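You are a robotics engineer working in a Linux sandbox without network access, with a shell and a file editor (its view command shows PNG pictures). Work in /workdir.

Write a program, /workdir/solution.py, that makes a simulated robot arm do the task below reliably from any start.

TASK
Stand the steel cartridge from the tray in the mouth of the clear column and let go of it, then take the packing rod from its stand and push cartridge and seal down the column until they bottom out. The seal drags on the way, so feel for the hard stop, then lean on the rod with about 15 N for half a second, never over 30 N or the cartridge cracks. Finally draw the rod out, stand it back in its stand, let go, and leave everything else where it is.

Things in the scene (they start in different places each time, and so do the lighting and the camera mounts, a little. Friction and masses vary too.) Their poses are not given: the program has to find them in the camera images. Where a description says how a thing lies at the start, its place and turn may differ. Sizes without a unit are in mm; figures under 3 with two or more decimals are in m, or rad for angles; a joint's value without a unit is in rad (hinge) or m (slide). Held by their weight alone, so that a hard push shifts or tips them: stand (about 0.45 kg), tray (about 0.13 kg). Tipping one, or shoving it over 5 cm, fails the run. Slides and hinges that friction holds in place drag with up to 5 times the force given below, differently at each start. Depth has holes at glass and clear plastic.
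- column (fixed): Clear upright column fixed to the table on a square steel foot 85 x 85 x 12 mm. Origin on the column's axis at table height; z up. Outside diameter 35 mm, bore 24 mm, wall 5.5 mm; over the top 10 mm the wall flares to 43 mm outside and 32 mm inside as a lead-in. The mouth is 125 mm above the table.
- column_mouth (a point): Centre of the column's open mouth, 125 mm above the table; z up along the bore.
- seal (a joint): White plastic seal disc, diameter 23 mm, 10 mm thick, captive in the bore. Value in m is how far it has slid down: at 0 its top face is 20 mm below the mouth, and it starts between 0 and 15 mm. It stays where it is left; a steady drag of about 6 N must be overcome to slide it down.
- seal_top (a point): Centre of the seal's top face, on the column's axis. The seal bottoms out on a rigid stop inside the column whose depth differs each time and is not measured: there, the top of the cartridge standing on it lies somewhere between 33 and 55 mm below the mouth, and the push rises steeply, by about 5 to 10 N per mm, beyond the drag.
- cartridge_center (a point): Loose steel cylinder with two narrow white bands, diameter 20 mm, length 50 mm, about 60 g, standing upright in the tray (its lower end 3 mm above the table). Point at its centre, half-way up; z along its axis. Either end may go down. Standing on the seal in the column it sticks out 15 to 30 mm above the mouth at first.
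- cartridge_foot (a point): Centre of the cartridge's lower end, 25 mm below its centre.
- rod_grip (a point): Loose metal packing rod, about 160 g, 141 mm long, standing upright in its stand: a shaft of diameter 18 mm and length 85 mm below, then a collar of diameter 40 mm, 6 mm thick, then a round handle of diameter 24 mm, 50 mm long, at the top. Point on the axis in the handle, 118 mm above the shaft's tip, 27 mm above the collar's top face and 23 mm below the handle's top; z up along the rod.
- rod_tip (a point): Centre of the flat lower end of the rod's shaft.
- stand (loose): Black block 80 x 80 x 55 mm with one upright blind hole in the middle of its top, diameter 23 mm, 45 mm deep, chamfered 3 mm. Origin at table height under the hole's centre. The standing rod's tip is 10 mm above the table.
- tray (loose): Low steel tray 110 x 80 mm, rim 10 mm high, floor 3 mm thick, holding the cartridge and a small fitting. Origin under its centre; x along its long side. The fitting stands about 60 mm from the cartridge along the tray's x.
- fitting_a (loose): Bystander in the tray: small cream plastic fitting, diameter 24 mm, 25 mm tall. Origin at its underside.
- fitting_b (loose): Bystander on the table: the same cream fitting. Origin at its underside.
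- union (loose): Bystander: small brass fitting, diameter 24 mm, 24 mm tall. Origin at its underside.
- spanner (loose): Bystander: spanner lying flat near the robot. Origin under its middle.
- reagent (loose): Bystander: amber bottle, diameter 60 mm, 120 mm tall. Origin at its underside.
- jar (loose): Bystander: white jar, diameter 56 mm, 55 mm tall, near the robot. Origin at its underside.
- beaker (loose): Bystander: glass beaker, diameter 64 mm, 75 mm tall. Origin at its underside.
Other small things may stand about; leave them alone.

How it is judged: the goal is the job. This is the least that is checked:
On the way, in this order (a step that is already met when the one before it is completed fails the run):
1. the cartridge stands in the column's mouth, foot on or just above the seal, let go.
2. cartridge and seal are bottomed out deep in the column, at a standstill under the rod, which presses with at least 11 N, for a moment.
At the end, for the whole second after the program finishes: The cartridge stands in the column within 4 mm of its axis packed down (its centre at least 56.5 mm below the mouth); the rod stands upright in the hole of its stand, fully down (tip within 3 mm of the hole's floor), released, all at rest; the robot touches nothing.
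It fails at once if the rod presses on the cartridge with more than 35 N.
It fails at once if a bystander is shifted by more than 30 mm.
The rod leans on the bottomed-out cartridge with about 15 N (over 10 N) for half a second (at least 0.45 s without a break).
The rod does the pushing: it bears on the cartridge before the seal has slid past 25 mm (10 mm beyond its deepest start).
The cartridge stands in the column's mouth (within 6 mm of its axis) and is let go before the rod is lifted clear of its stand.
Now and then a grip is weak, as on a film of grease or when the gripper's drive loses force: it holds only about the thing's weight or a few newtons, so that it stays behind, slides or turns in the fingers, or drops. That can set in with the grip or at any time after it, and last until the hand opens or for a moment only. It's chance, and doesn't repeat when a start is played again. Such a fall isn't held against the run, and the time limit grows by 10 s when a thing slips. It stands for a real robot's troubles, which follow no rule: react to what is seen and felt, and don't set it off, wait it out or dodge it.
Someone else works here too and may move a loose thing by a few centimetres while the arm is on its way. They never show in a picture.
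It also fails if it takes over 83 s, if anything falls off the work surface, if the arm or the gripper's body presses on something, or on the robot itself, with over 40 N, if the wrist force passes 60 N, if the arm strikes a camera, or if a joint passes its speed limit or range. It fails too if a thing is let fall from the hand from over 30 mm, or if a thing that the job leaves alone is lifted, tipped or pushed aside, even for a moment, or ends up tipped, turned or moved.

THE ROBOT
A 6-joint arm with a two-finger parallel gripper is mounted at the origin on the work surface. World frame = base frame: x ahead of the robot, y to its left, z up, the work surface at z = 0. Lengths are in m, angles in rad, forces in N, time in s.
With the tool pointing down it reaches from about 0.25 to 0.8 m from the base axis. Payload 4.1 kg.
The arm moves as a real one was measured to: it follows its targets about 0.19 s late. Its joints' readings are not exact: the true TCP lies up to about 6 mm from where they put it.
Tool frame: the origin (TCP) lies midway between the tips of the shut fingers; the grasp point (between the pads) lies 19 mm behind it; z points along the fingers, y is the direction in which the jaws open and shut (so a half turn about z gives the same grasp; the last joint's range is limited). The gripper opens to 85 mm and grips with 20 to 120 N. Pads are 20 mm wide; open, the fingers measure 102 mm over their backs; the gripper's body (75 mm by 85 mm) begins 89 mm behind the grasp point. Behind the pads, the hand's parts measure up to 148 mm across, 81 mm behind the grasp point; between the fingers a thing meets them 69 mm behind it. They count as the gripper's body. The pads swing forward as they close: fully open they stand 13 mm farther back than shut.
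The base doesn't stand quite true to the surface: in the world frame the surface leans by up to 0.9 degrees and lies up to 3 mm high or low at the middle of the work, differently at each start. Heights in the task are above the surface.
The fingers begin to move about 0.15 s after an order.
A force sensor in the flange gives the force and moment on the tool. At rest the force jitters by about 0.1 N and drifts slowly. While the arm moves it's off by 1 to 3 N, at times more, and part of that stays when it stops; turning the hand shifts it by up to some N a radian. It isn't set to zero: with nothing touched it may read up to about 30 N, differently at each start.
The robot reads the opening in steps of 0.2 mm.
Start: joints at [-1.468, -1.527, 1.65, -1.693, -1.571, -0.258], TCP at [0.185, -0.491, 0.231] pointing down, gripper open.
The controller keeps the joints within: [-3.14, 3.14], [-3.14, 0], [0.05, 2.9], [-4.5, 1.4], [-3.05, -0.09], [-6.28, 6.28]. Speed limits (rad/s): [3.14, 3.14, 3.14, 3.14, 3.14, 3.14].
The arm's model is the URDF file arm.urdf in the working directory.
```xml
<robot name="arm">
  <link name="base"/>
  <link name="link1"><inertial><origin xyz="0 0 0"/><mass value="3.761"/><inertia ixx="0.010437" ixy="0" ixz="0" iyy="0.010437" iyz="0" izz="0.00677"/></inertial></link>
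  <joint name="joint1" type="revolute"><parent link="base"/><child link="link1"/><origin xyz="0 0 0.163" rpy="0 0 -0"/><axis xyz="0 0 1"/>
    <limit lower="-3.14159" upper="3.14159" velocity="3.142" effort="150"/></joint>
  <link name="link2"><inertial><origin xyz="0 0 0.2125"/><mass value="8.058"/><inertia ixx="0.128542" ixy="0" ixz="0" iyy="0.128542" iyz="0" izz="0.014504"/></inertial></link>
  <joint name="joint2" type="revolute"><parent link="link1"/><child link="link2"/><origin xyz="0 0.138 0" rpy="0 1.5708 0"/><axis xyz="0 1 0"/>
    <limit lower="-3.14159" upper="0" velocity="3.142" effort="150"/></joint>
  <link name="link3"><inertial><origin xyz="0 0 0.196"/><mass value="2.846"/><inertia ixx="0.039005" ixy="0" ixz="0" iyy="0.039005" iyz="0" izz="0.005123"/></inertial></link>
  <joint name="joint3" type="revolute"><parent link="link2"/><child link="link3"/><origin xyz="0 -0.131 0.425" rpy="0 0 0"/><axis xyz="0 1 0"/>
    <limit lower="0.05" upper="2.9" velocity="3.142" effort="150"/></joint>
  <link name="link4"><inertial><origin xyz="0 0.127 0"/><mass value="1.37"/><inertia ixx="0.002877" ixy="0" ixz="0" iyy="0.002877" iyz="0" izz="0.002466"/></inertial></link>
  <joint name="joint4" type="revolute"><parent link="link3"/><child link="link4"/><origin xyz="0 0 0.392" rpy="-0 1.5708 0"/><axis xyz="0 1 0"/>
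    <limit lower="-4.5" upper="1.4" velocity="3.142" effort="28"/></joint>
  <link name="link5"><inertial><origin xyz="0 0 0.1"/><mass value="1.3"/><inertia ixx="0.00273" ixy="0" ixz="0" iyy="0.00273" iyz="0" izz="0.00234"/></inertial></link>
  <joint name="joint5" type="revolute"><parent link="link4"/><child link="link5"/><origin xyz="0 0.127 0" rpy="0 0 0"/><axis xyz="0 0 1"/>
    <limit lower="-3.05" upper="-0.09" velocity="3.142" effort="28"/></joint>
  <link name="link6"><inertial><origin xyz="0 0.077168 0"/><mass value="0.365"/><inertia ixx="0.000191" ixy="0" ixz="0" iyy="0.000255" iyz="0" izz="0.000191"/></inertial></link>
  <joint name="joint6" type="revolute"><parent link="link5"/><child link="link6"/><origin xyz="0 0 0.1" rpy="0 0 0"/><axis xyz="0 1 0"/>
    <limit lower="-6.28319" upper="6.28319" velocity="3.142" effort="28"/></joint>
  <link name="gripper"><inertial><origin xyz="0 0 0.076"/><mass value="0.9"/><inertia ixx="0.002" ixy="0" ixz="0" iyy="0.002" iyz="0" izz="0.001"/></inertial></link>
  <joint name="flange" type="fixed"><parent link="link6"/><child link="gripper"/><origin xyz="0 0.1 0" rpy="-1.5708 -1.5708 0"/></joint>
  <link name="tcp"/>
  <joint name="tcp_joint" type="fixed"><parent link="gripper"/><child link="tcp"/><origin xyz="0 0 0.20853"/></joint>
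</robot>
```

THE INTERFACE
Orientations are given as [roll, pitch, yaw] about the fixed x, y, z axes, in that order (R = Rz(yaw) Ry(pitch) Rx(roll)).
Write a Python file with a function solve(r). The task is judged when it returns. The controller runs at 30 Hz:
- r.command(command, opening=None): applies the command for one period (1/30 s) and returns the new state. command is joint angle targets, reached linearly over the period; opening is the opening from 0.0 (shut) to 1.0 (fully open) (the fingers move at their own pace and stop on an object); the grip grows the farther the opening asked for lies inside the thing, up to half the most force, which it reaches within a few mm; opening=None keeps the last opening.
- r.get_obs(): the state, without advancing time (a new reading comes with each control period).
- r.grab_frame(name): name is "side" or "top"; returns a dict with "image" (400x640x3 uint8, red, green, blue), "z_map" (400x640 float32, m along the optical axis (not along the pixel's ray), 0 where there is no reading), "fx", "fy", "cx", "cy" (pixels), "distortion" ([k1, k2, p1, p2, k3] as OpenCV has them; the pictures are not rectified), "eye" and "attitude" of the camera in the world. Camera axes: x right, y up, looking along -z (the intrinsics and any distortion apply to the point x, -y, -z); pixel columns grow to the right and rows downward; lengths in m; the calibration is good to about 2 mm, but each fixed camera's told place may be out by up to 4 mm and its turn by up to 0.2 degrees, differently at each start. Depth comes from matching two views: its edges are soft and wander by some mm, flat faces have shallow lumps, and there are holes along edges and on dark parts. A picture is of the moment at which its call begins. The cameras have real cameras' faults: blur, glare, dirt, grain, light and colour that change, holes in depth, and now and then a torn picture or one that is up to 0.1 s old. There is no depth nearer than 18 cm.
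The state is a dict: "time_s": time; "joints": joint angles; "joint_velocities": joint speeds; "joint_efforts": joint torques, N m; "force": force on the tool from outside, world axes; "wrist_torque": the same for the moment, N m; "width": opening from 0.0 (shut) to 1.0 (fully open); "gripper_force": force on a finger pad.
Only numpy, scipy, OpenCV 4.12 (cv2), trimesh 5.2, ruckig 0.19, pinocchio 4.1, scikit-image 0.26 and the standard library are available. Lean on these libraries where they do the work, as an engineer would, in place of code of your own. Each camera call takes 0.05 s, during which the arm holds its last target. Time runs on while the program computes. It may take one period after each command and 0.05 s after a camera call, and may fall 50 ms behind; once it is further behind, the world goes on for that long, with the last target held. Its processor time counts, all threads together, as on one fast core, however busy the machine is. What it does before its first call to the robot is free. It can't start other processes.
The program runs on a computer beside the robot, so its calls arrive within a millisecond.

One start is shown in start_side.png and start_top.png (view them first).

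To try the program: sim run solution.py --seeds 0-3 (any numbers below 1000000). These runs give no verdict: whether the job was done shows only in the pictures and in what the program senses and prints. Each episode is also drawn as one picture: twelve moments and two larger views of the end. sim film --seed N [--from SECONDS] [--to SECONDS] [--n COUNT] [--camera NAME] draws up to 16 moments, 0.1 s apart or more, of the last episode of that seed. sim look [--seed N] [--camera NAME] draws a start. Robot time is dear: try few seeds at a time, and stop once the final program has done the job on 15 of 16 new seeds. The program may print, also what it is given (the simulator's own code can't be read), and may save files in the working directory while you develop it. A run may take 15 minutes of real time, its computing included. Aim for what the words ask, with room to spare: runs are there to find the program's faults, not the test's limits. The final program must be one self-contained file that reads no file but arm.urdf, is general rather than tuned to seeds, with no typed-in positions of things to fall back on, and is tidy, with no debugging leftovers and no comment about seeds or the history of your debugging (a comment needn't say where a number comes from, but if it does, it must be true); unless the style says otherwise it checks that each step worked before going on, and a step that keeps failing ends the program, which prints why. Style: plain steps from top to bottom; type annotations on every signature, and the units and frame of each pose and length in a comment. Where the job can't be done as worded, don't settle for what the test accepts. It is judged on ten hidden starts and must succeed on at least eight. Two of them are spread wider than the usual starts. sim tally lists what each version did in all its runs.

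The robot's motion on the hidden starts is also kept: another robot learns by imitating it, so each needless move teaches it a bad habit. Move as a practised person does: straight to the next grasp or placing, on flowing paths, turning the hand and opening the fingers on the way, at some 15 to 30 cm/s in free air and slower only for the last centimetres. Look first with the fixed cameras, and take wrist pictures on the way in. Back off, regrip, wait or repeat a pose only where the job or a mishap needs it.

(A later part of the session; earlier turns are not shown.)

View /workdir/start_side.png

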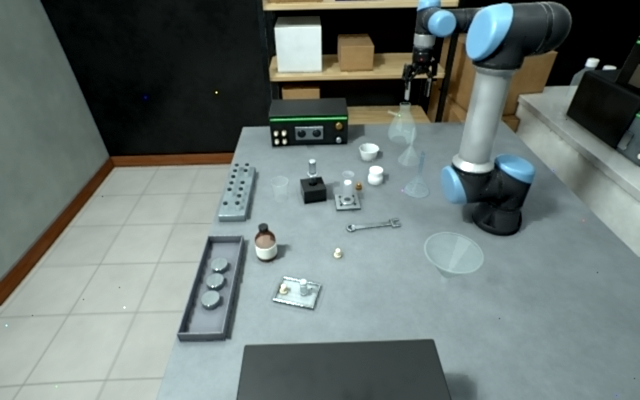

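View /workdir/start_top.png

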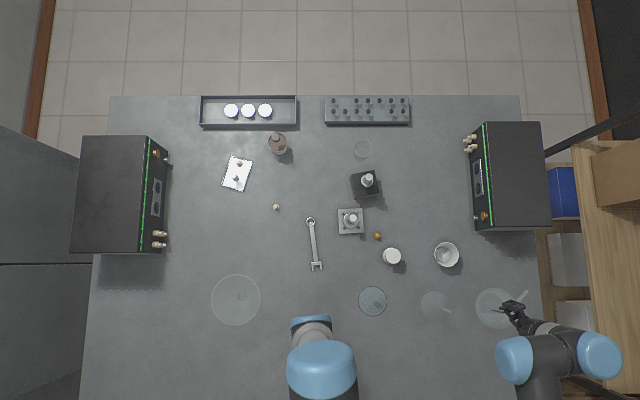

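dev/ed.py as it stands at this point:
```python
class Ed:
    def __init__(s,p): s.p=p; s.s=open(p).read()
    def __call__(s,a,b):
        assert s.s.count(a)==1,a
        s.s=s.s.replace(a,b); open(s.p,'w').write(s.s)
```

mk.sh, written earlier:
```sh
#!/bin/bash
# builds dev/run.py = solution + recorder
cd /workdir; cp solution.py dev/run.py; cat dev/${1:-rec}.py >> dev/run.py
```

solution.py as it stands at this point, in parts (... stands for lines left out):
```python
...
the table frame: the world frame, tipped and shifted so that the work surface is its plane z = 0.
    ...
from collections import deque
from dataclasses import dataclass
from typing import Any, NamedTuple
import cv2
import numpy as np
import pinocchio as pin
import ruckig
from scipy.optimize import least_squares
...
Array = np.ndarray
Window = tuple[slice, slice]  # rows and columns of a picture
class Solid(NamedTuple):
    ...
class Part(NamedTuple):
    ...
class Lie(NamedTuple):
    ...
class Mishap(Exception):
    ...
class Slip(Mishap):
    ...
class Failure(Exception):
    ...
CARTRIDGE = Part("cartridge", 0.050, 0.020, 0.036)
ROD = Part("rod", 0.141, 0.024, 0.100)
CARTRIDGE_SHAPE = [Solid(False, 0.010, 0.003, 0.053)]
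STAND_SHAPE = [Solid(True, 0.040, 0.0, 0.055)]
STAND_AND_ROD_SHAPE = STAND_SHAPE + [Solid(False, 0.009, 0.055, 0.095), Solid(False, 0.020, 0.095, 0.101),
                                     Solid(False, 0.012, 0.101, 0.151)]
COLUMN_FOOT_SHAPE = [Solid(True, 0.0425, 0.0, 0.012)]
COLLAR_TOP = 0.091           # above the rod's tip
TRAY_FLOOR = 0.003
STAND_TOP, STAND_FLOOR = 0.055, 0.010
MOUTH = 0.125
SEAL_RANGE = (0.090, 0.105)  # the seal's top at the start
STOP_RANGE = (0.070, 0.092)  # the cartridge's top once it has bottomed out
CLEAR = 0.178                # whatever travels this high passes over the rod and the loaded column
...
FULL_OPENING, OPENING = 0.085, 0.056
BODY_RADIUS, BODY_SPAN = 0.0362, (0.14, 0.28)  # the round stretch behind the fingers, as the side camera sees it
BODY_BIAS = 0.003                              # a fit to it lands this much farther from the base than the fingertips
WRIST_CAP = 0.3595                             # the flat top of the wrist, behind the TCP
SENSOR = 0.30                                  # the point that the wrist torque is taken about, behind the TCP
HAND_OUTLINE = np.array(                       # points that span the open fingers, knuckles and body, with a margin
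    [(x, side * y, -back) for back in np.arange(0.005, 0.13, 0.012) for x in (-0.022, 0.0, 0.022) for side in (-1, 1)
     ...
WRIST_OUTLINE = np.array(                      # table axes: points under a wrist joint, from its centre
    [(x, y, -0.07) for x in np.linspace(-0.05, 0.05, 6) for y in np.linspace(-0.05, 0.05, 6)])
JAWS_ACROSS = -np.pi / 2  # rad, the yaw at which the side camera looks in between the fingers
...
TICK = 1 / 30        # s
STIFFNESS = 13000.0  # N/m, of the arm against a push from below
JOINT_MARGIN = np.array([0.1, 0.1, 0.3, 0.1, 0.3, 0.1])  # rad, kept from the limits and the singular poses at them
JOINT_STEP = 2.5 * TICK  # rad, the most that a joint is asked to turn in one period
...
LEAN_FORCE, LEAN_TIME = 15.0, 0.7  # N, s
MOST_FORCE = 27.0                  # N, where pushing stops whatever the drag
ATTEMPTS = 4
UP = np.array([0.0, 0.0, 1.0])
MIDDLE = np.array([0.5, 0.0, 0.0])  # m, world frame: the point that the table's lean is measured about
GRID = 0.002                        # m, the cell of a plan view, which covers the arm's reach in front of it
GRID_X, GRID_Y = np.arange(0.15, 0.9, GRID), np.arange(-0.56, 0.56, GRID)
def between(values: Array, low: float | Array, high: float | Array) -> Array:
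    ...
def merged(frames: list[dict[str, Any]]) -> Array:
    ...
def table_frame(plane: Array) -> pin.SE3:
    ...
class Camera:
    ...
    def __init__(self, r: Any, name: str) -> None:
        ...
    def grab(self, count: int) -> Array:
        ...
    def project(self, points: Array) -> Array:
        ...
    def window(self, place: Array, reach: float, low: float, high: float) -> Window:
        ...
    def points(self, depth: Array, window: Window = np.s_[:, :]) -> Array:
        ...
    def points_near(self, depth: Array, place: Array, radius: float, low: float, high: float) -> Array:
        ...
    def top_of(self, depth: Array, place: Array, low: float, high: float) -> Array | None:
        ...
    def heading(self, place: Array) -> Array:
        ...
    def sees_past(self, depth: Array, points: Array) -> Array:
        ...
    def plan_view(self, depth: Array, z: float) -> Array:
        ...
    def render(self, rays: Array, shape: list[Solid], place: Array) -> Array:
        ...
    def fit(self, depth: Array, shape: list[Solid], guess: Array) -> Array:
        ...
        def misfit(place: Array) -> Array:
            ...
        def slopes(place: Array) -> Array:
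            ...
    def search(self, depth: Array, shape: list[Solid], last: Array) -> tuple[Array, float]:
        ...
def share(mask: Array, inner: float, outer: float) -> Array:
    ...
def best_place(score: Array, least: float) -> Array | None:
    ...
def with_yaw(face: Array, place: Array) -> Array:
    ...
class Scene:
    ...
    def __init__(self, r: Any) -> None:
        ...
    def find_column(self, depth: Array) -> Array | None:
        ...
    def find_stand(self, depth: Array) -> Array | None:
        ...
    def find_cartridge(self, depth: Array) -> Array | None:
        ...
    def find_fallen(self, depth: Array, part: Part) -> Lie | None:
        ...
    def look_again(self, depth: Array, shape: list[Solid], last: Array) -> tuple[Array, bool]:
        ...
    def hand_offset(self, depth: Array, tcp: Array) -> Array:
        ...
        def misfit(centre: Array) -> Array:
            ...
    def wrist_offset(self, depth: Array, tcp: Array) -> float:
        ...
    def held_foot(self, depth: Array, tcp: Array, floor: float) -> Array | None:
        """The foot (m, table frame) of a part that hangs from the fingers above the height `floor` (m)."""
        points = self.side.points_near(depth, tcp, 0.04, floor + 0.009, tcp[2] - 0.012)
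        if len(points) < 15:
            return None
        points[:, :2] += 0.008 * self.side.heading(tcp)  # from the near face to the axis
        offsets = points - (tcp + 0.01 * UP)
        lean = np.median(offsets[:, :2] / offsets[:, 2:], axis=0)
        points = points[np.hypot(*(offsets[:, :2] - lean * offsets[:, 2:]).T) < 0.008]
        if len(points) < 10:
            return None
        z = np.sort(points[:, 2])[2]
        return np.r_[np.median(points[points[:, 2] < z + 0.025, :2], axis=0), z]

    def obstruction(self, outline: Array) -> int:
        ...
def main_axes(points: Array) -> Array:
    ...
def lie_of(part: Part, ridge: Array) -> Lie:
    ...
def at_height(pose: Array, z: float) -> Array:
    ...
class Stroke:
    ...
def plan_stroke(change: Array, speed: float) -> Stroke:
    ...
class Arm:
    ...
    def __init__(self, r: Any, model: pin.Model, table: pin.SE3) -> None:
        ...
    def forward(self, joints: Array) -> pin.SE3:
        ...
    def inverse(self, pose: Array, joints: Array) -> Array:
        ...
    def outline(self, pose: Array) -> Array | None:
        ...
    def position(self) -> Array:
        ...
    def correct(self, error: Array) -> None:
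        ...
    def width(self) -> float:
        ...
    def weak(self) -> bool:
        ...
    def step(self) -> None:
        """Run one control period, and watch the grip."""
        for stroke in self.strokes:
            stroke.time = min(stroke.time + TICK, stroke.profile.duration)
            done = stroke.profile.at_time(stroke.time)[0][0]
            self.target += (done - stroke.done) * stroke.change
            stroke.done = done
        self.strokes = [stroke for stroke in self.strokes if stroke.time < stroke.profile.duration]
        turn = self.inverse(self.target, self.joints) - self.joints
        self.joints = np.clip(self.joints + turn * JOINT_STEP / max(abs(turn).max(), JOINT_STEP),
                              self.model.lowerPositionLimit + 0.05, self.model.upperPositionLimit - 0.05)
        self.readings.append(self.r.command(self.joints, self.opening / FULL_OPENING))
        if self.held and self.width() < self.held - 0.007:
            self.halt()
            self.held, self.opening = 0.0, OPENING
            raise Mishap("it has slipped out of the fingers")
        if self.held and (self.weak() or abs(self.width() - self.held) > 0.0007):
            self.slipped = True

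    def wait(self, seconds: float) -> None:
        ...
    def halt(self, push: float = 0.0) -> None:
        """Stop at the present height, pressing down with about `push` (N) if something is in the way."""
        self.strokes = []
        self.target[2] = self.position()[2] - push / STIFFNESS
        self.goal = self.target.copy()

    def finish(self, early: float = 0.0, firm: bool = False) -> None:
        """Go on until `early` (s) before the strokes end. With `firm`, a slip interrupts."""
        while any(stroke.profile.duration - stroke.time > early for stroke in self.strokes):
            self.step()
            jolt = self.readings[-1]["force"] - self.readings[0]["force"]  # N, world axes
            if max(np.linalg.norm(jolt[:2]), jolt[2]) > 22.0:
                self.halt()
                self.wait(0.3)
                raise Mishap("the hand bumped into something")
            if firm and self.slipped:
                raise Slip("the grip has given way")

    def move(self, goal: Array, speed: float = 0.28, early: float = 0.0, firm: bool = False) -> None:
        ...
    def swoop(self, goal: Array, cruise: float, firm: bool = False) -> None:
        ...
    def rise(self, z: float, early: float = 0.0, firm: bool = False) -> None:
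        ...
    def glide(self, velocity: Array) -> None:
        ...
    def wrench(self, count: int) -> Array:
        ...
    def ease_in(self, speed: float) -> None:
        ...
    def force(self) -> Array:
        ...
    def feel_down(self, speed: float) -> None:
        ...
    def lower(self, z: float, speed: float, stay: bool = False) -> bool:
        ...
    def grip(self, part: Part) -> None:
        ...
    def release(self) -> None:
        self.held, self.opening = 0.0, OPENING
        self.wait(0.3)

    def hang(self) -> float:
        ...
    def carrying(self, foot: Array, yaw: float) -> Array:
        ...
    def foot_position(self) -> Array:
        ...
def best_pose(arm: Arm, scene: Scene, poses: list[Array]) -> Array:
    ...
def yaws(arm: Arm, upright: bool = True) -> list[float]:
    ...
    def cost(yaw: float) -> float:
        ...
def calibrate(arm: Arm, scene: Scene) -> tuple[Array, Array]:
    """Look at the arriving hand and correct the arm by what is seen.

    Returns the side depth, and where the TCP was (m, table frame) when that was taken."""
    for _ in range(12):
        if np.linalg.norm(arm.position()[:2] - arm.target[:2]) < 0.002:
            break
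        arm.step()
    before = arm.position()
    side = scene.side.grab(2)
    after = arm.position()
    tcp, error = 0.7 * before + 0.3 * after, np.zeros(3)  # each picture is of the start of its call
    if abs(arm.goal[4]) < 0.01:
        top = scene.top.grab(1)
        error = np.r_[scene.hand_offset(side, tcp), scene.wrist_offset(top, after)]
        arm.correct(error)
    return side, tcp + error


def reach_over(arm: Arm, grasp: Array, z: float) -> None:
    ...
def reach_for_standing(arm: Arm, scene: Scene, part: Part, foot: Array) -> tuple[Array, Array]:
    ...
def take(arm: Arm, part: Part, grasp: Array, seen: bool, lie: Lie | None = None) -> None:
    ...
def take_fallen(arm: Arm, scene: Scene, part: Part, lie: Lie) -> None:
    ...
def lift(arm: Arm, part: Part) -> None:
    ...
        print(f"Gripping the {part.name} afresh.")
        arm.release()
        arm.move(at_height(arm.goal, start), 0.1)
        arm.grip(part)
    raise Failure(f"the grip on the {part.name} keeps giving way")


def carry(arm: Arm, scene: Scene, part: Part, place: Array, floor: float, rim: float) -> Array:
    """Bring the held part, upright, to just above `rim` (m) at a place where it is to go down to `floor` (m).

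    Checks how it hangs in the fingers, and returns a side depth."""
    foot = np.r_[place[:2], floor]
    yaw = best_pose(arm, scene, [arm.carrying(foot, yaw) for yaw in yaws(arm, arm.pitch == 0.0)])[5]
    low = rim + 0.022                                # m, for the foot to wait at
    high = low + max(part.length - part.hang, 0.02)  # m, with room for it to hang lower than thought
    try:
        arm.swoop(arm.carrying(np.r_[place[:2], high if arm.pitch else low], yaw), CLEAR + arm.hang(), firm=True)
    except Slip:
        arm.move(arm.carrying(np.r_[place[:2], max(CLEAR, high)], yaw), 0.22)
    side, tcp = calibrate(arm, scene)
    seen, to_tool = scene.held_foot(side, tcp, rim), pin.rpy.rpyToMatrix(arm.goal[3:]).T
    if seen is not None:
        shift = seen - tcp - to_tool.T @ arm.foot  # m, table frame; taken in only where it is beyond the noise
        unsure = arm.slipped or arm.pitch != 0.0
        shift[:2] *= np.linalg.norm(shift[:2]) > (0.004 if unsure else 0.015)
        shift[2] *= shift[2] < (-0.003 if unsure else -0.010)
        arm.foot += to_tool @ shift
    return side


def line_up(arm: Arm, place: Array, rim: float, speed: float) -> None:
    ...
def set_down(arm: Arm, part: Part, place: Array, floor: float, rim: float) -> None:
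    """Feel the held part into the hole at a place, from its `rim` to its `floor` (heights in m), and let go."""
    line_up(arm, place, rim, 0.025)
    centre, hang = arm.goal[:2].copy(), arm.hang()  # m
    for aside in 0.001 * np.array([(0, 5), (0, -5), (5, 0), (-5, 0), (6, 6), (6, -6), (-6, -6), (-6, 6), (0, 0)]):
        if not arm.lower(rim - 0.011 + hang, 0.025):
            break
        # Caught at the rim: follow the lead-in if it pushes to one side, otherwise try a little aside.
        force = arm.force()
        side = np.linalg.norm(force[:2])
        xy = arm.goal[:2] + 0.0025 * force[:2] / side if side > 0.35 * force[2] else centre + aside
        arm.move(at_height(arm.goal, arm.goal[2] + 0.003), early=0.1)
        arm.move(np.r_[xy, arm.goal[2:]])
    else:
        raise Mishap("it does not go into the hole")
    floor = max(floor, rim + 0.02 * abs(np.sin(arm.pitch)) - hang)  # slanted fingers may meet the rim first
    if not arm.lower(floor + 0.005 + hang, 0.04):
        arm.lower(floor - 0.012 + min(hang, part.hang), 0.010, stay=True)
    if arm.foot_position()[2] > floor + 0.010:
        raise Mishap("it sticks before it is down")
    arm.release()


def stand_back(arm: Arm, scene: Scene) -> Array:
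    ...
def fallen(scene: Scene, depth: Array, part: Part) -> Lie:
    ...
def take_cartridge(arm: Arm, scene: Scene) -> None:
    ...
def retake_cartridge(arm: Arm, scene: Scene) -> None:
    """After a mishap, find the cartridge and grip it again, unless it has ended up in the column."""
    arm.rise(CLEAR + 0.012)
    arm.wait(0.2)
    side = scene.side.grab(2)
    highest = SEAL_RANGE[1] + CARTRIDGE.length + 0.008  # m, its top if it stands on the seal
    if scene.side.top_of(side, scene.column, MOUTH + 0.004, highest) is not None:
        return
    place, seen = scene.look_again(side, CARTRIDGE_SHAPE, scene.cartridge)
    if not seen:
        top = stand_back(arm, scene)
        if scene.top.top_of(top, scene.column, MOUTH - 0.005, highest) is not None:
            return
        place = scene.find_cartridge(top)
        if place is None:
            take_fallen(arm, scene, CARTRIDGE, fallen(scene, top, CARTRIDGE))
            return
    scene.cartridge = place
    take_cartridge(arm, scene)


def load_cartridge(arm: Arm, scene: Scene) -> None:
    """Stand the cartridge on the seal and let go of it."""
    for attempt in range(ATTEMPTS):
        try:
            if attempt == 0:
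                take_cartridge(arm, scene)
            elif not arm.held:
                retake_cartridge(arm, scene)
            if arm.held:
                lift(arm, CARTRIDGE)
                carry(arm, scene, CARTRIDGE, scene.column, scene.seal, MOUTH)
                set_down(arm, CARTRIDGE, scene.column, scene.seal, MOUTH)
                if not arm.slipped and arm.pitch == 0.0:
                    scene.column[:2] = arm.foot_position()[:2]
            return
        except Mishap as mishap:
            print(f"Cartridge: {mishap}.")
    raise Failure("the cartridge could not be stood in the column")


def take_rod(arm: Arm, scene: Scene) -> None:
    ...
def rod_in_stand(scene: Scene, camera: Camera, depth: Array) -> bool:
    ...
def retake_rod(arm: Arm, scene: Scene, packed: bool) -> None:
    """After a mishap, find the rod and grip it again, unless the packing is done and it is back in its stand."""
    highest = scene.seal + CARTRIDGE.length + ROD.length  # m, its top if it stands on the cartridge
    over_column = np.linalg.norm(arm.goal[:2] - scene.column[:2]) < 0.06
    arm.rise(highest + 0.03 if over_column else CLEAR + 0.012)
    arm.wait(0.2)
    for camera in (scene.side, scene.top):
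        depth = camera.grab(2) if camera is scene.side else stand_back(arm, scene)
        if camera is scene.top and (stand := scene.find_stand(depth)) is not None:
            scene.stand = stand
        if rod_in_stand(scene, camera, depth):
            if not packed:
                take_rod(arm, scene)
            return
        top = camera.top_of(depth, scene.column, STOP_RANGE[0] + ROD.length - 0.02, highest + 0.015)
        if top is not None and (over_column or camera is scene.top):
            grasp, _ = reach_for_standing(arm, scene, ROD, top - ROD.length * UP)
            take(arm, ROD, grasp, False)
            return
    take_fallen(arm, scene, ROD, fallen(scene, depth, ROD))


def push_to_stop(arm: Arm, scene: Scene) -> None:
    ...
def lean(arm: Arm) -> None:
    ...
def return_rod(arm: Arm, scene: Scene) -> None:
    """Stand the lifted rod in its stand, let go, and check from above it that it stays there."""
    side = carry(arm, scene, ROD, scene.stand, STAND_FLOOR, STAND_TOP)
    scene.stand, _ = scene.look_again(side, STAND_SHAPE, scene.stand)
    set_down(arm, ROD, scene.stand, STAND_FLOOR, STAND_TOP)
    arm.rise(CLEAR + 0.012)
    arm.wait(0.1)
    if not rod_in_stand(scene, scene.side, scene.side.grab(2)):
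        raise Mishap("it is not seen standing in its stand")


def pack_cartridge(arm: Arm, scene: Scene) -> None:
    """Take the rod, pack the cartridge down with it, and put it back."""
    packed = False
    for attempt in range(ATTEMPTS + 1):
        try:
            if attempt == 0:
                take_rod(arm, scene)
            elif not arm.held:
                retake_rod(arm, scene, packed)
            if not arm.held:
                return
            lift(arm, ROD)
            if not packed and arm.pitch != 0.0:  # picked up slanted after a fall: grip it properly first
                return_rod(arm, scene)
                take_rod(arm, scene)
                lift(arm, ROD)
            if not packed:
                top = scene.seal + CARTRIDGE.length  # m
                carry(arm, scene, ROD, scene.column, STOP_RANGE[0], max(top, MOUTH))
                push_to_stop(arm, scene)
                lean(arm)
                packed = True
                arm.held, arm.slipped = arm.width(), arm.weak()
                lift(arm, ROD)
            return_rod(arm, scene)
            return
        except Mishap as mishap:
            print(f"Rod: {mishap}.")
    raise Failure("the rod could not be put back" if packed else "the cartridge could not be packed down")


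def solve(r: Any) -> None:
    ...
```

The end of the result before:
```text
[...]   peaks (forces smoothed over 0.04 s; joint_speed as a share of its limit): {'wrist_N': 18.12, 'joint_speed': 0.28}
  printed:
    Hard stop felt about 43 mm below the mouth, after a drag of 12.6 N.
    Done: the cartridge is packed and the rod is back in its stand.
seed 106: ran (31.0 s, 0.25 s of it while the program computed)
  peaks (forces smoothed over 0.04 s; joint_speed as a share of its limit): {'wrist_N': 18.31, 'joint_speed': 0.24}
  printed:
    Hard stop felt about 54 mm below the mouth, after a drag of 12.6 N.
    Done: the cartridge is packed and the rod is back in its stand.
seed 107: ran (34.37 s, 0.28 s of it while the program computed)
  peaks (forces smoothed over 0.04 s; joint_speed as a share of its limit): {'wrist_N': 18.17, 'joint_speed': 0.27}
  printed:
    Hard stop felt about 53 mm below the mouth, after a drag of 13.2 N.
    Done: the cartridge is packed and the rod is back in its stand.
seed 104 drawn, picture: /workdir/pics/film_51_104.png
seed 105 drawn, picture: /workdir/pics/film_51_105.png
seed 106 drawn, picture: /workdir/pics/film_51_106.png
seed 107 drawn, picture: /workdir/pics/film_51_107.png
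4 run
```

```bash
cd /workdir; sim run solution.py --seeds 108-111; sim run solution.py --seeds 112-115; cat > dev/ends.py <<'E'
import cv2,glob,numpy as np
for k in range(2):
    ims=[]
    for s in range(100+8*k,108+8*k):
        im=cv2.imread(sorted(glob.glob(f'/workdir/pics/film_*_{s}.png'))[-1]); c=cv2.resize(im[760:1030,780:1020],None,fx=2,fy=2,interpolation=cv2.INTER_CUBIC); cv2.putText(c,str(s),(5,25),0,.8,(0,255,255),2); ims.append(c)
    cv2.imwrite(f'/workdir/pics/ends{k}.png',np.vstack([np.hstack(ims[:4]),np.hstack(ims[4:])]))
E
python dev/ends.py
```

View /workdir/pics/ends0.png

View /workdir/pics/ends1.png

```text
seed 108: ran (44.53 s, 0.24 s of it while the program computed)
  peaks (forces smoothed over 0.04 s; joint_speed as a share of its limit): {'wrist_N': 22.37, 'joint_speed': 0.26}
  printed:
    Hard stop felt about 51 mm below the mouth, after a drag of 11.3 N.
    Rod: the hand bumped into something.
    Rod: the hand bumped into something.
    Rod: the hand bumped into something.
    Rod: the hand bumped into something.
    Rod: the hand bumped into something.
    Stopped: the rod could not be put back.
seed 109: ran (27.69 s, 0.24 s of it while the program computed)
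  peaks (forces smoothed over 0.04 s; joint_speed as a share of its limit): {'wrist_N': 17.45, 'joint_speed': 0.24}
  printed:
    Hard stop felt about 34 mm below the mouth, after a drag of 12.0 N.
    Done: the cartridge is packed and the rod is back in its stand.
seed 110: ran (28.72 s, 0.24 s of it while the program computed)
  peaks (forces smoothed over 0.04 s; joint_speed as a share of its limit): {'wrist_N': 18.51, 'joint_speed': 0.23}
  printed:
    Hard stop felt about 41 mm below the mouth, after a drag of 12.3 N.
    Done: the cartridge is packed and the rod is back in its stand.
seed 111: ran (32.17 s, 0.22 s of it while the program computed)
  peaks (forces smoothed over 0.04 s; joint_speed as a share of its limit): {'wrist_N': 18.87, 'joint_speed': 0.25}
  printed:
    Gripping the cartridge afresh.
    Hard stop felt about 48 mm below the mouth, after a drag of 13.0 N.
    Done: the cartridge is packed and the rod is back in its stand.
seed 108 drawn, picture: /workdir/pics/film_55_108.png
seed 109 drawn, picture: /workdir/pics/film_55_109.png
seed 110 drawn, picture: /workdir/pics/film_55_110.png
seed 111 drawn, picture: /workdir/pics/film_55_111.png
4 run
seed 112: ran (29.9 s, 0.28 s of it while the program computed)
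  peaks (forces smoothed over 0.04 s; joint_speed as a share of its limit): {'wrist_N': 18.8, 'joint_speed': 0.25}
  printed:
    Hard stop felt about 33 mm below the mouth, after a drag of 12.4 N.
    Done: the cartridge is packed and the rod is back in its stand.
seed 113: ran (31.92 s, 0.23 s of it while the program computed)
  peaks (forces smoothed over 0.04 s; joint_speed as a share of its limit): {'wrist_N': 18.6, 'joint_speed': 0.25}
  printed:
    Hard stop felt about 46 mm below the mouth, after a drag of 12.4 N.
    Done: the cartridge is packed and the rod is back in its stand.
seed 114: ran (33.38 s, 0.27 s of it while the program computed)
  peaks (forces smoothed over 0.04 s; joint_speed as a share of its limit): {'wrist_N': 18.02, 'joint_speed': 0.23}
  printed:
    Hard stop felt about 38 mm below the mouth, after a drag of 12.0 N.
    Done: the cartridge is packed and the rod is back in its stand.
seed 115: ran (32.52 s, 0.31 s of it while the program computed)
  peaks (forces smoothed over 0.04 s; joint_speed as a share of its limit): {'wrist_N': 17.18, 'joint_speed': 0.26}
  printed:
    Hard stop felt about 33 mm below the mouth, after a drag of 12.7 N.
    Done: the cartridge is packed and the rod is back in its stand.
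seed 112 drawn, picture: /workdir/pics/film_59_112.png
seed 113 drawn, picture: /workdir/pics/film_59_113.png
seed 114 drawn, picture: /workdir/pics/film_59_114.png
seed 115 drawn, picture: /workdir/pics/film_59_115.png
4 run
```

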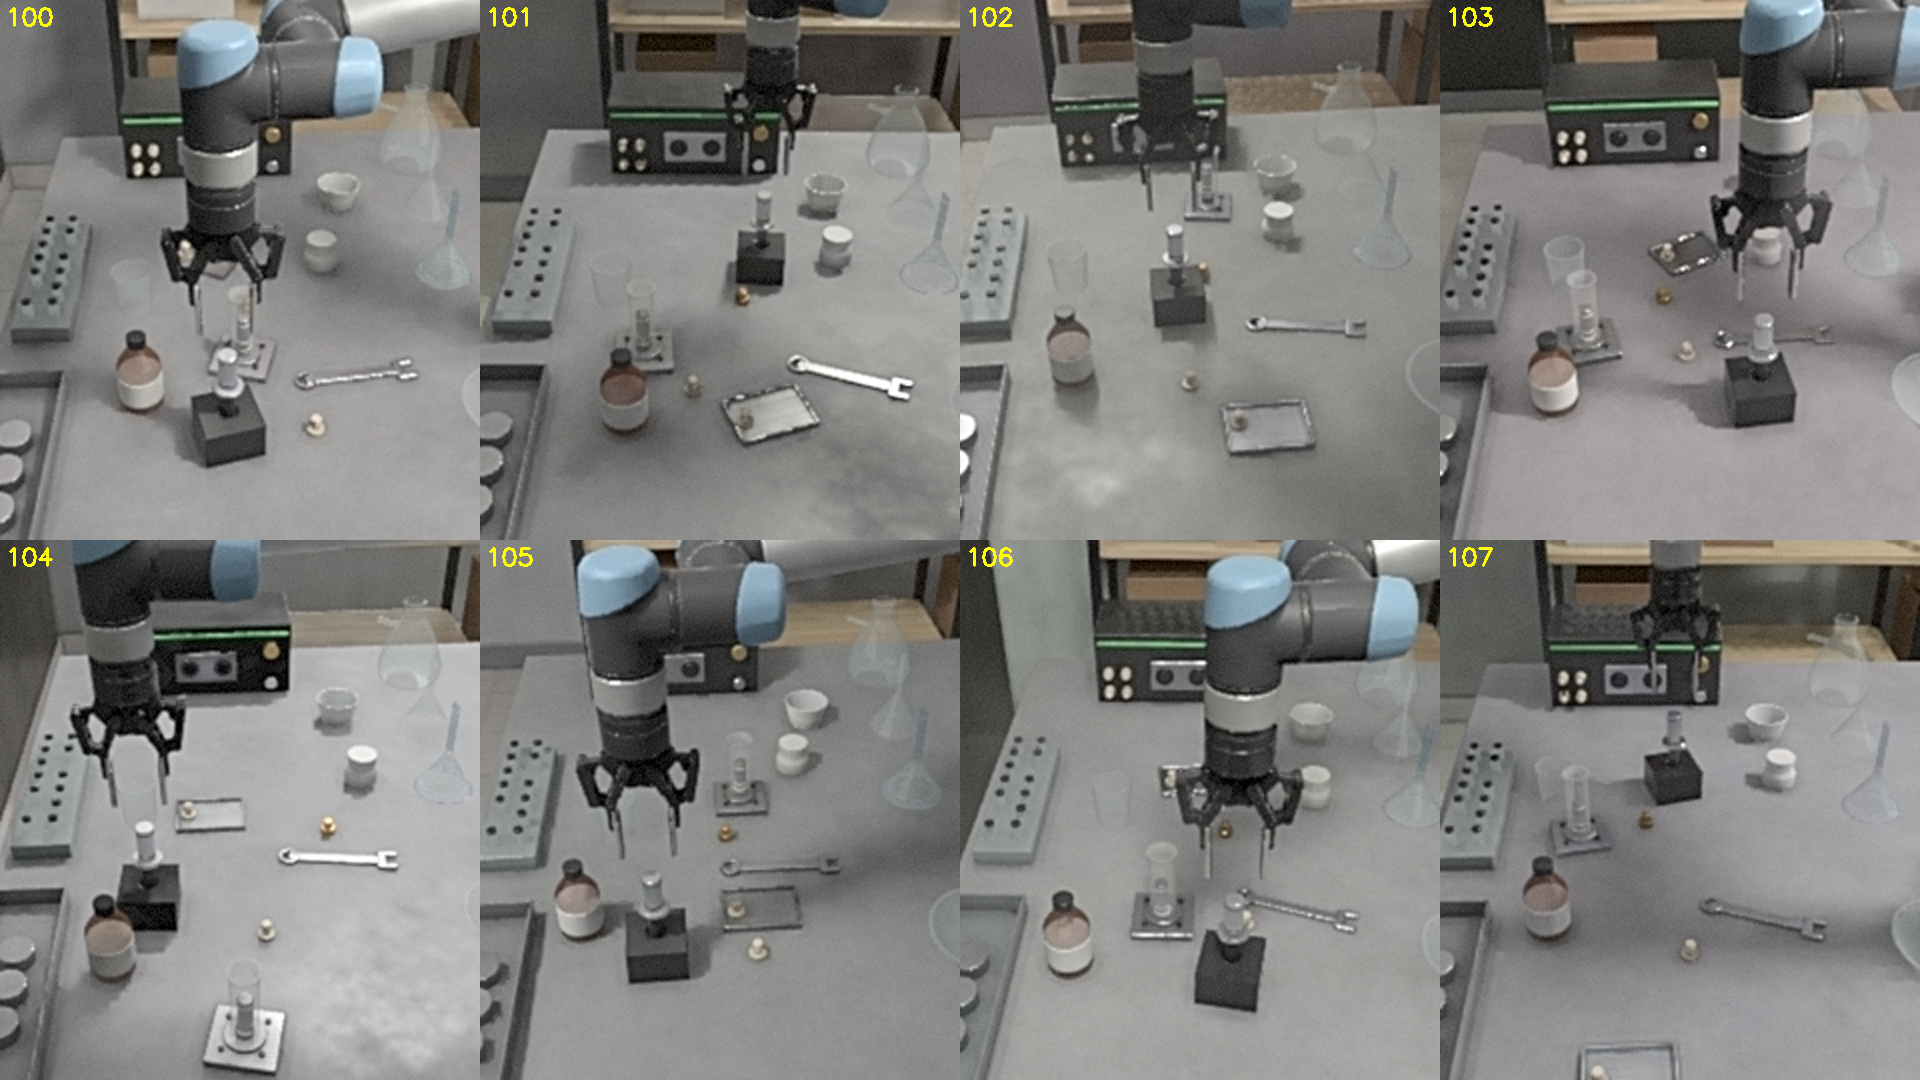

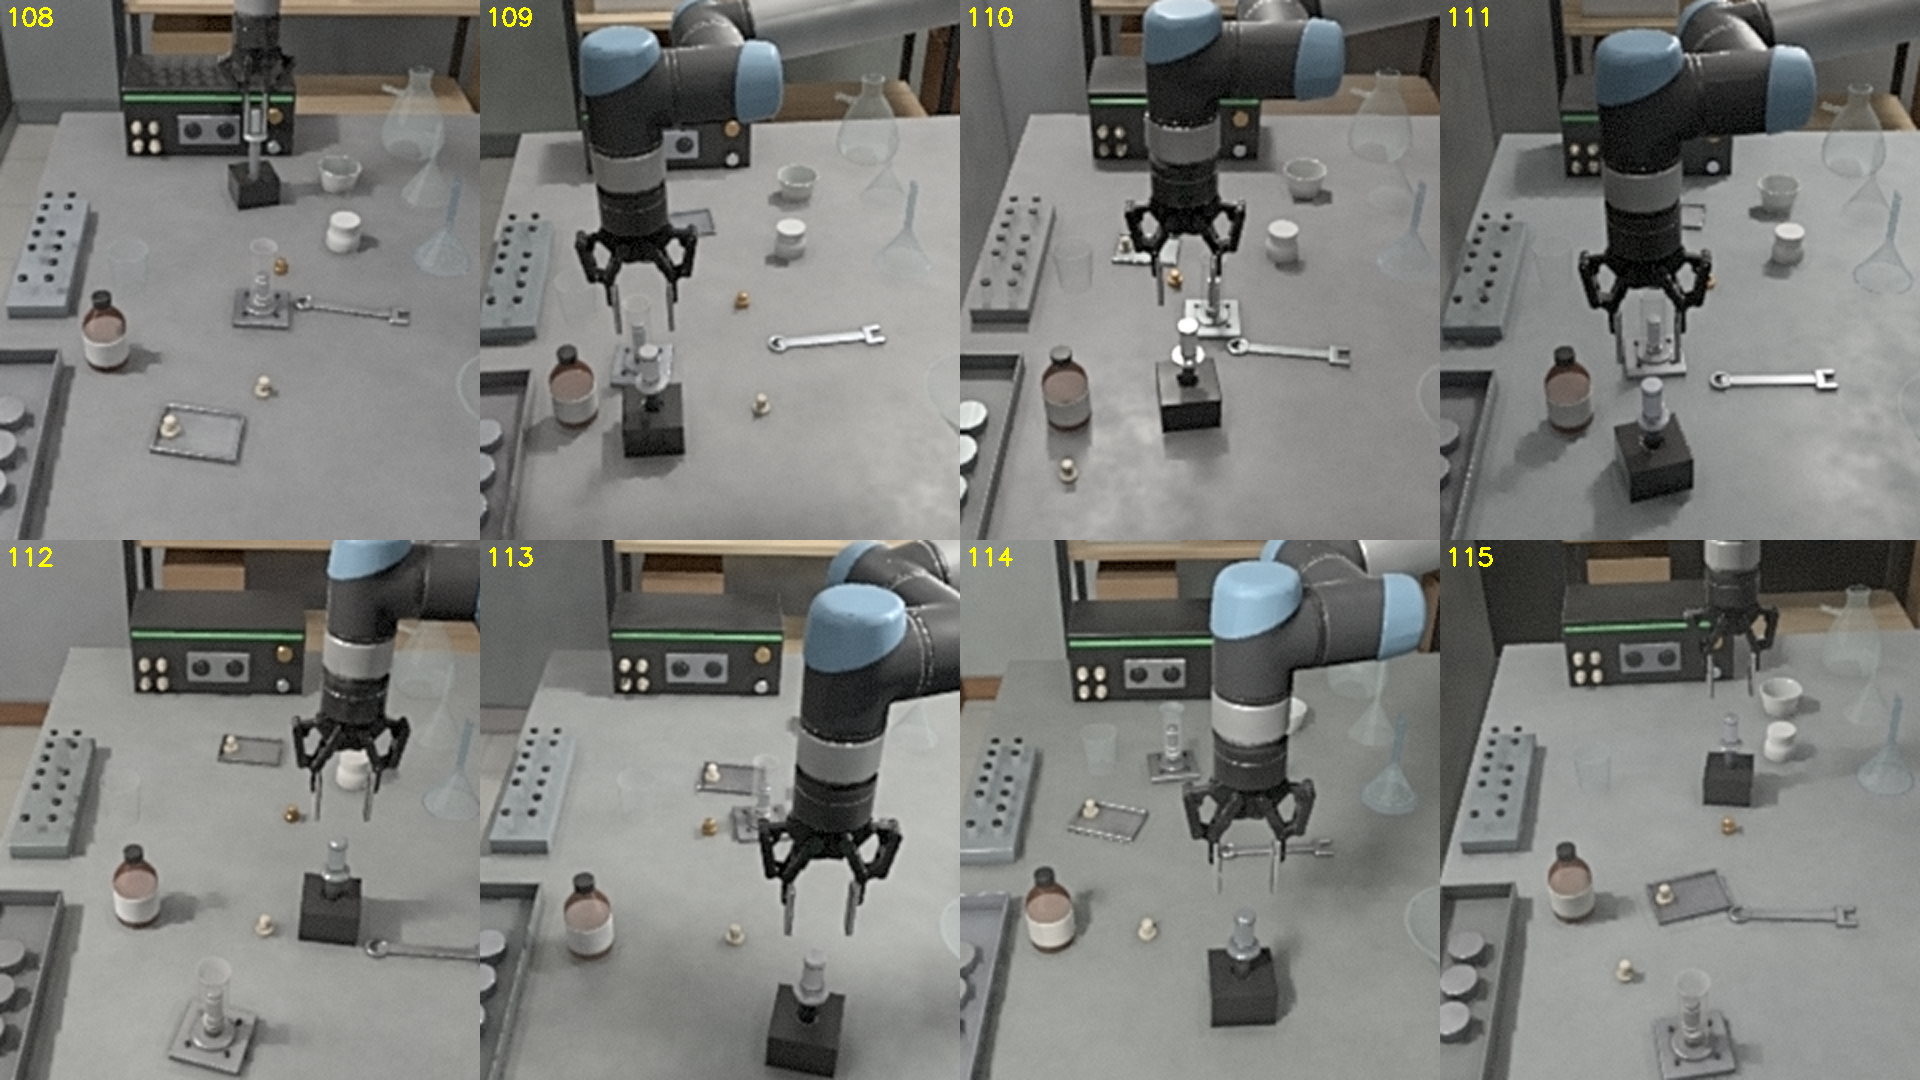

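```bash
cd /workdir; sim film --seed 108 --from 24 --to 33 --n 16; cp pics/part_*_108.png pics/p108.png; dev/mk.sh; sim run dev/run.py --seeds 108
```

View /workdir/pics/p108.png

```text
picture: /workdir/pics/part_2_108.png
seed 108: ran (37.69 s, 0.23 s of it while the program computed)
  peaks (forces smoothed over 0.04 s; joint_speed as a share of its limit): {'wrist_N': 60.0, 'joint_speed': 0.26}
  printed:
    [0.5] __init__ col [535.5 -50.7] stand [ 535.5 -389.4] cart [609.0 197.5] seal 93.4
    [4.6] correct [-4.8 -5.9  1.8]
    [4.6] search 0.90 [-2.8  0.0]
    [8.6] correct [ 0.6  1.3 -0.9]
    [8.6] held_foot [  4.3   0.1 -30.8]
    [10.8] lower touch z 94.9 F [-2.5  0.8  8.5]
    [11.1] set_down [ 0.0 -0.0  1.3]
    [11.1] obstruction 1
    [13.6] correct [ 1.1  0.8 -1.0]
    [13.6] search 0.88 [0.0 0.0]
    [17.9] correct [-0.2 -1.9  1.1]
    [17.9] held_foot [  1.1  -2.5 -93.0]
    Hard stop felt about 51 mm below the mouth, after a drag of 11.6 N.
    [25.1] lean peak 22.2
    [25.6] obstruction 1
    [27.9] correct [-0.2  2.2 -1.3]
    [27.9] held_foot [  -5.0  -15.5 -112.0]
    [27.9] search 0.87 [0.0 0.0]
    [29.7] lower touch z 42.7 F [-1.3  1.1  9.8]
    Rod: it sticks before it is down.
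    Rod: the hand bumped into something.
    [31.8] correct [ 0.3 -1.0  0.3]
    [31.8] held_foot [ -4.6 -15.2 -98.2]
    [31.8] search 0.90 [0.0 0.0]
    [33.2] lower touch z 43.4 F [-0.3  0.5  4.5]
    Rod: it sticks before it is down.
    Rod: the hand bumped into something.
    [35.2] correct [ 0.2  0.5 -0.0]
    [35.2] held_foot [  -9.9  -29.8 -106.8]
    [35.2] search 0.92 [0.0 0.0]
    [37.0] lower touch z 43.0 F [-1.4  1.9 12.6]
    Rod: it sticks before it is down.
    Stopped: the rod could not be put back.
    LOG 327965 end 37.0
seed 108 drawn, picture: /workdir/pics/film_60_108.png
1 run
```

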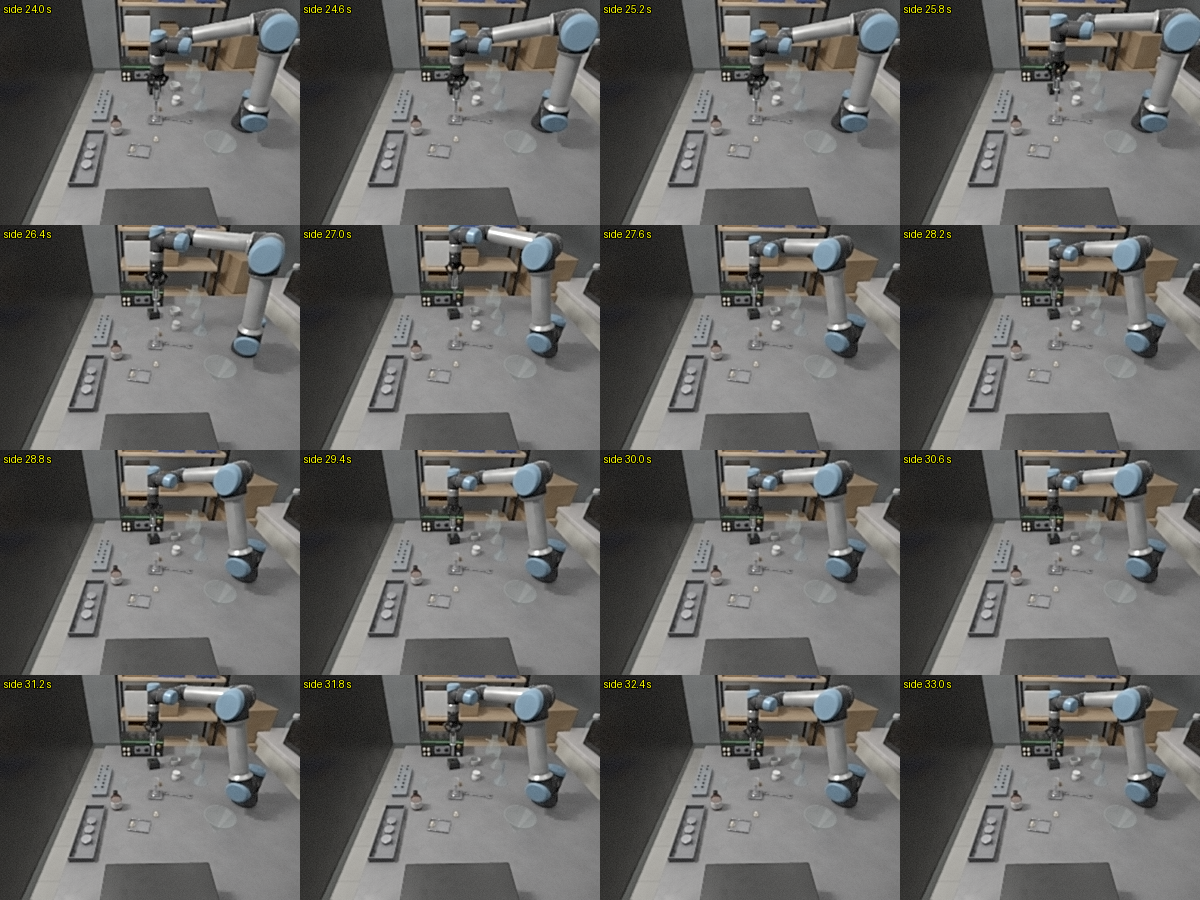

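```bash
cd /workdir; cat > dev/p8.py <<'E'
from ed import Ed
rep=Ed('/workdir/solution.py')
def cut(a,b,new):
    i=rep.s.index(a); j=rep.s.index(b,i); rep(rep.s[i:j],new)
rep('''            self.halt()
            self.held, self.opening = 0.0, OPENING
''','''            self.held, self.opening = 0.0, OPENING
            self.halt()
''')
rep('''push / STIFFNESS
        self.goal = self.target.copy()
''','''push / STIFFNESS
        self.goal = self.target.copy()
        self.step()
''')
rep('''                self.halt()
                self.wait(0.3)
''','''                self.halt()
''')
rep("points[:, :2] += 0.008 * self","points[:, :2] += 0.010 * self")
cut("        shift = seen - tcp","    return side\n",'''        # The sideways reading is rough, above all with something close behind the part, so it counts only when
        # there is cause for doubt and the part waits high. The jaws rule out a shift along their own direction.
        shift = seen - tcp - to_tool.T @ arm.foot  # m, table frame
        if arm.pitch or arm.slipped:
            shift[:2] *= waits_high and np.linalg.norm(shift[:2]) > 0.005
            shift[2] *= shift[2] < -0.003
        else:
            shift *= UP * (shift[2] < -0.010 and np.linalg.norm(shift[:2]) < 0.005)
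        arm.foot += to_tool @ shift * [1.0, 0.0, 1.0]
''')
rep('''    try:
        arm.swoop(arm.carrying(np.r_[place[:2], high if arm.pitch else low], yaw), CLEAR + arm.hang(), firm=True)
    except Slip:
''','''    waits_high = arm.pitch != 0.0
    try:
        arm.swoop(arm.carrying(np.r_[place[:2], high if waits_high else low], yaw), CLEAR + arm.hang(), firm=True)
    except Slip:
        waits_high = True
''')
rep('''    centre, hang = arm.goal[:2].copy(), arm.hang()  # m
''','''    centre, hang = arm.goal[:2].copy(), arm.hang()  # m
    shortest = min(hang, part.hang)                 # m, the least that the foot can be below the TCP
    floor = max(floor, rim + 0.02 * abs(np.sin(arm.pitch)) - hang)  # slanted fingers may meet the rim first
''')
rep("arm.lower(rim - 0.011 + hang, 0.025)","arm.lower(max(rim - 0.011 + shortest, floor + 0.008 + hang), 0.025)")
rep('''    floor = max(floor, rim + 0.02 * abs(np.sin(arm.pitch)) - hang)  # slanted fingers may meet the rim first
    if not arm.lower(floor + 0.005 + hang, 0.04):
        arm.lower(floor - 0.012 + min(hang, part.hang), 0.010''','''    if not arm.lower(floor + 0.005 + hang, 0.035):
        arm.lower(floor - 0.012 + shortest, 0.010''')
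rep('''def carry(arm''','''def back_off(arm: Arm) -> None:
    """After a mishap that leaves the part in the hand, lift it clear and doubt how it hangs."""
    arm.wait(0.25)
    arm.slipped = True
    arm.rise(CLEAR + arm.hang(), early=0.5)


def carry(arm''')
cut("            if attempt == 0:\n                take_cartridge","        except Mishap as mishap:\n            print(f\"Cart",'''            if arm.held:
                back_off(arm)
            else:
                if attempt == 0:
                    take_cartridge(arm, scene)
                else:
                    retake_cartridge(arm, scene)
                if not arm.held:  # it has dropped into the column by itself
                    return
                lift(arm, CARTRIDGE)
            carry(arm, scene, CARTRIDGE, scene.column, scene.seal, MOUTH)
            set_down(arm, CARTRIDGE, scene.column, scene.seal, MOUTH)
            if not arm.slipped and arm.pitch == 0.0:
                scene.column[:2] = arm.foot_position()[:2]  # the bore, as felt
            return
''')
cut("            if attempt == 0:\n                take_rod","            if not packed and arm.pitch",'''            if arm.held:
                back_off(arm)
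            else:
                if attempt == 0:
                    take_rod(arm, scene)
                else:
                    retake_rod(arm, scene, packed)
                if not arm.held:  # the packing is done and it is back in its stand
                    return
                lift(arm, ROD)
''')
rep('''    arm.rise(CLEAR + 0.012)
    arm.wait(0.2)
    side = scene''','''    arm.wait(0.25)
    arm.rise(CLEAR + 0.012)
    arm.wait(0.2)
    side = scene''')
rep('''    arm.rise(highest + 0.03 if''','''    arm.wait(0.25)
    arm.rise(highest + 0.03 if''')
E
(cd dev; python p8.py); awk 'length>120{print FNR}' solution.py; sed -n '/^def back_off/,/^def stand_back/p' solution.py; dev/mk.sh; sim run dev/run.py --seeds 108
cat > dev/inj3_tail.py <<'E'

def _inject():
    G=globals(); f=G['set_down']; n={'rod':0,'cartridge':0}
    def sd(arm,part,place,*a):
        n[part.name]+=1
        if n[part.name]==1: print(_now(),'INJECT offset'); place=place[:2]+([0.0,.016] if part is ROD else [.008,0])
        return f(arm,part,place,*a)
    G['set_down']=sd
E
cat solution.py dev/rec.py dev/inj3_tail.py > dev/run_off.py; sim run dev/run_off.py --seeds 108
```

```text
def back_off(arm: Arm) -> None:
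    """After a mishap that leaves the part in the hand, lift it clear and doubt how it hangs."""
    arm.wait(0.25)
    arm.slipped = True
    arm.rise(CLEAR + arm.hang(), early=0.5)


def carry(arm: Arm, scene: Scene, part: Part, place: Array, floor: float, rim: float) -> Array:
    """Bring the held part, upright, to just above `rim` (m) at a place where it is to go down to `floor` (m).

    Checks how it hangs in the fingers, and returns a side depth."""
    foot = np.r_[place[:2], floor]
    yaw = best_pose(arm, scene, [arm.carrying(foot, yaw) for yaw in yaws(arm, arm.pitch == 0.0)])[5]
    low = rim + 0.022                                # m, for the foot to wait at
    high = low + max(part.length - part.hang, 0.02)  # m, with room for it to hang lower than thought
    waits_high = arm.pitch != 0.0
    try:
        arm.swoop(arm.carrying(np.r_[place[:2], high if waits_high else low], yaw), CLEAR + arm.hang(), firm=True)
    except Slip:
        waits_high = True
        arm.move(arm.carrying(np.r_[place[:2], max(CLEAR, high)], yaw), 0.22)
    side, tcp = calibrate(arm, scene)
    seen, to_tool = scene.held_foot(side, tcp, rim), pin.rpy.rpyToMatrix(arm.goal[3:]).T
    if seen is not None:
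        # The sideways reading is rough, above all with something close behind the part, so it counts only when
        # there is cause for doubt and the part waits high. The jaws rule out a shift along their own direction.
        shift = seen - tcp - to_tool.T @ arm.foot  # m, table frame
        if arm.pitch or arm.slipped:
            shift[:2] *= waits_high and np.linalg.norm(shift[:2]) > 0.005
            shift[2] *= shift[2] < -0.003
        else:
            shift *= UP * (shift[2] < -0.010 and np.linalg.norm(shift[:2]) < 0.005)
        arm.foot += to_tool @ shift * [1.0, 0.0, 1.0]
    return side


def line_up(arm: Arm, place: Array, rim: float, speed: float) -> None:
    """Bring the held part's foot over a place, just above `rim` (m), and start it down at a speed (m/s)."""
    goal = arm.carrying(np.r_[place[:2], rim + 0.016], arm.goal[5])
    arm.move(goal, 0.15, early=0.3 if np.linalg.norm(goal - arm.goal) < 0.015 else 0.0)
    arm.ease_in(speed)


def set_down(arm: Arm, part: Part, place: Array, floor: float, rim: float) -> None:
    """Feel the held part into the hole at a place, from its `rim` to its `floor` (heights in m), and let go."""
    line_up(arm, place, rim, 0.025)
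    centre, hang = arm.goal[:2].copy(), arm.hang()  # m
    shortest = min(hang, part.hang)                 # m, the least that the foot can be below the TCP
    floor = max(floor, rim + 0.02 * abs(np.sin(arm.pitch)) - hang)  # slanted fingers may meet the rim first
    for aside in 0.001 * np.array([(0, 5), (0, -5), (5, 0), (-5, 0), (6, 6), (6, -6), (-6, -6), (-6, 6), (0, 0)]):
        if not arm.lower(max(rim - 0.011 + shortest, floor + 0.008 + hang), 0.025):
            break
        # Caught at the rim: follow the lead-in if it pushes to one side, otherwise try a little aside.
        force = arm.force()
        side = np.linalg.norm(force[:2])
        xy = arm.goal[:2] + 0.0025 * force[:2] / side if side > 0.35 * force[2] else centre + aside
        arm.move(at_height(arm.goal, arm.goal[2] + 0.003), early=0.1)
        arm.move(np.r_[xy, arm.goal[2:]])
    else:
        raise Mishap("it does not go into the hole")
    if not arm.lower(floor + 0.005 + hang, 0.035):
        arm.lower(floor - 0.012 + shortest, 0.010, stay=True)
    if arm.foot_position()[2] > floor + 0.010:
        raise Mishap("it sticks before it is down")
    arm.release()


def stand_back(arm: Arm, scene: Scene) -> Array:
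seed 108: ran (33.37 s, 0.25 s of it while the program computed)
  peaks (forces smoothed over 0.04 s; joint_speed as a share of its limit): {'wrist_N': 19.06, 'joint_speed': 0.26}
  printed:
    [0.6] __init__ col [535.5 -50.7] stand [ 535.5 -389.4] cart [609.0 197.5] seal 93.4
    [4.6] correct [-4.6 -6.1  0.4]
    [4.6] search 0.91 [-2.8  0.0]
    [8.6] correct [0.2 1.3 0.6]
    [8.6] held_foot [  1.6  -3.2 -28.7]
    [10.8] lower touch z 94.9 F [-3.2  1.1 10.1]
    [11.2] set_down [ 0.0 -0.0  1.6]
    [11.2] obstruction 1
    [13.7] correct [ 0.9  1.0 -1.2]
    [13.7] search 0.91 [0.0 0.0]
    [18.0] correct [ 0.3 -1.8  0.9]
    [18.0] held_foot [ -0.6  -4.8 -93.4]
    Hard stop felt about 51 mm below the mouth, after a drag of 12.2 N.
    [25.2] lean peak 20.8
    [25.6] obstruction 1
    [28.0] correct [-0.5  2.0 -1.0]
    [28.0] held_foot [  -2.4  -12.6 -102.4]
    [28.0] search 0.91 [0.0 0.0]
    [30.7] lower touch z 10.2 F [-1.9  1.1 10.5]
    [31.0] set_down [0.0 0.0 0.2]
    [32.1] top_of [  1.2   6.0 147.7]
    Done: the cartridge is packed and the rod is back in its stand.
    LOG 327965 end 32.1
seed 108 drawn, picture: /workdir/pics/film_61_108.png
1 run
seed 108: ran (37.58 s, 0.21 s of it while the program computed)
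  peaks (forces smoothed over 0.04 s; joint_speed as a share of its limit): {'wrist_N': 18.55, 'joint_speed': 0.26}
  printed:
    [0.5] __init__ col [535.5 -50.7] stand [ 535.5 -389.4] cart [609.0 197.5] seal 93.4
    [4.6] correct [-4.7 -6.2  0.6]
    [4.6] search 0.91 [-2.8  0.0]
    [8.6] correct [0.5 2.1 0.6]
    [8.6] held_foot [  1.4  -3.1 -27.7]
    [8.6] INJECT offset
    [11.3] lower touch z 95.3 F [-4.7  1.5 12.3]
    [11.6] set_down [-5.0  0.4  1.9]
    [11.6] obstruction 1
    [14.2] correct [ 0.4  0.9 -1.2]
    [14.2] search 0.86 [0.0 0.0]
    [18.5] correct [ 0.3 -2.6  0.9]
    [18.5] held_foot [  2.2  -3.7 -89.0]
    Hard stop felt about 51 mm below the mouth, after a drag of 12.3 N.
    [25.6] lean peak 20.4
    [26.1] obstruction 1
    [28.5] correct [-0.2  2.9 -0.9]
    [28.5] held_foot [   0.3  -28.1 -112.2]
    [28.5] search 0.89 [0.0 0.0]
    [28.5] INJECT offset
    [29.5] lower touch z 55.1 F [-2.0  1.1 15.9]
    Rod: the hand bumped into something.
    [30.4] obstruction 1
    [31.5] correct [ 1.0 -0.2 -0.2]
    [31.5] held_foot [  -3.4  -23.3 -107.0]
    [31.5] search 0.93 [0.0 0.0]
    [34.9] lower touch z 3.1 F [-1.6  0.9  8.0]
    [35.2] set_down [ 0.0 -0.0 -6.9]
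    [36.3] top_of [ -6.2   1.5 149.2]
    Done: the cartridge is packed and the rod is back in its stand.
    LOG 327965 end 36.3
seed 108 drawn, picture: /workdir/pics/film_62_108.png
1 run
```

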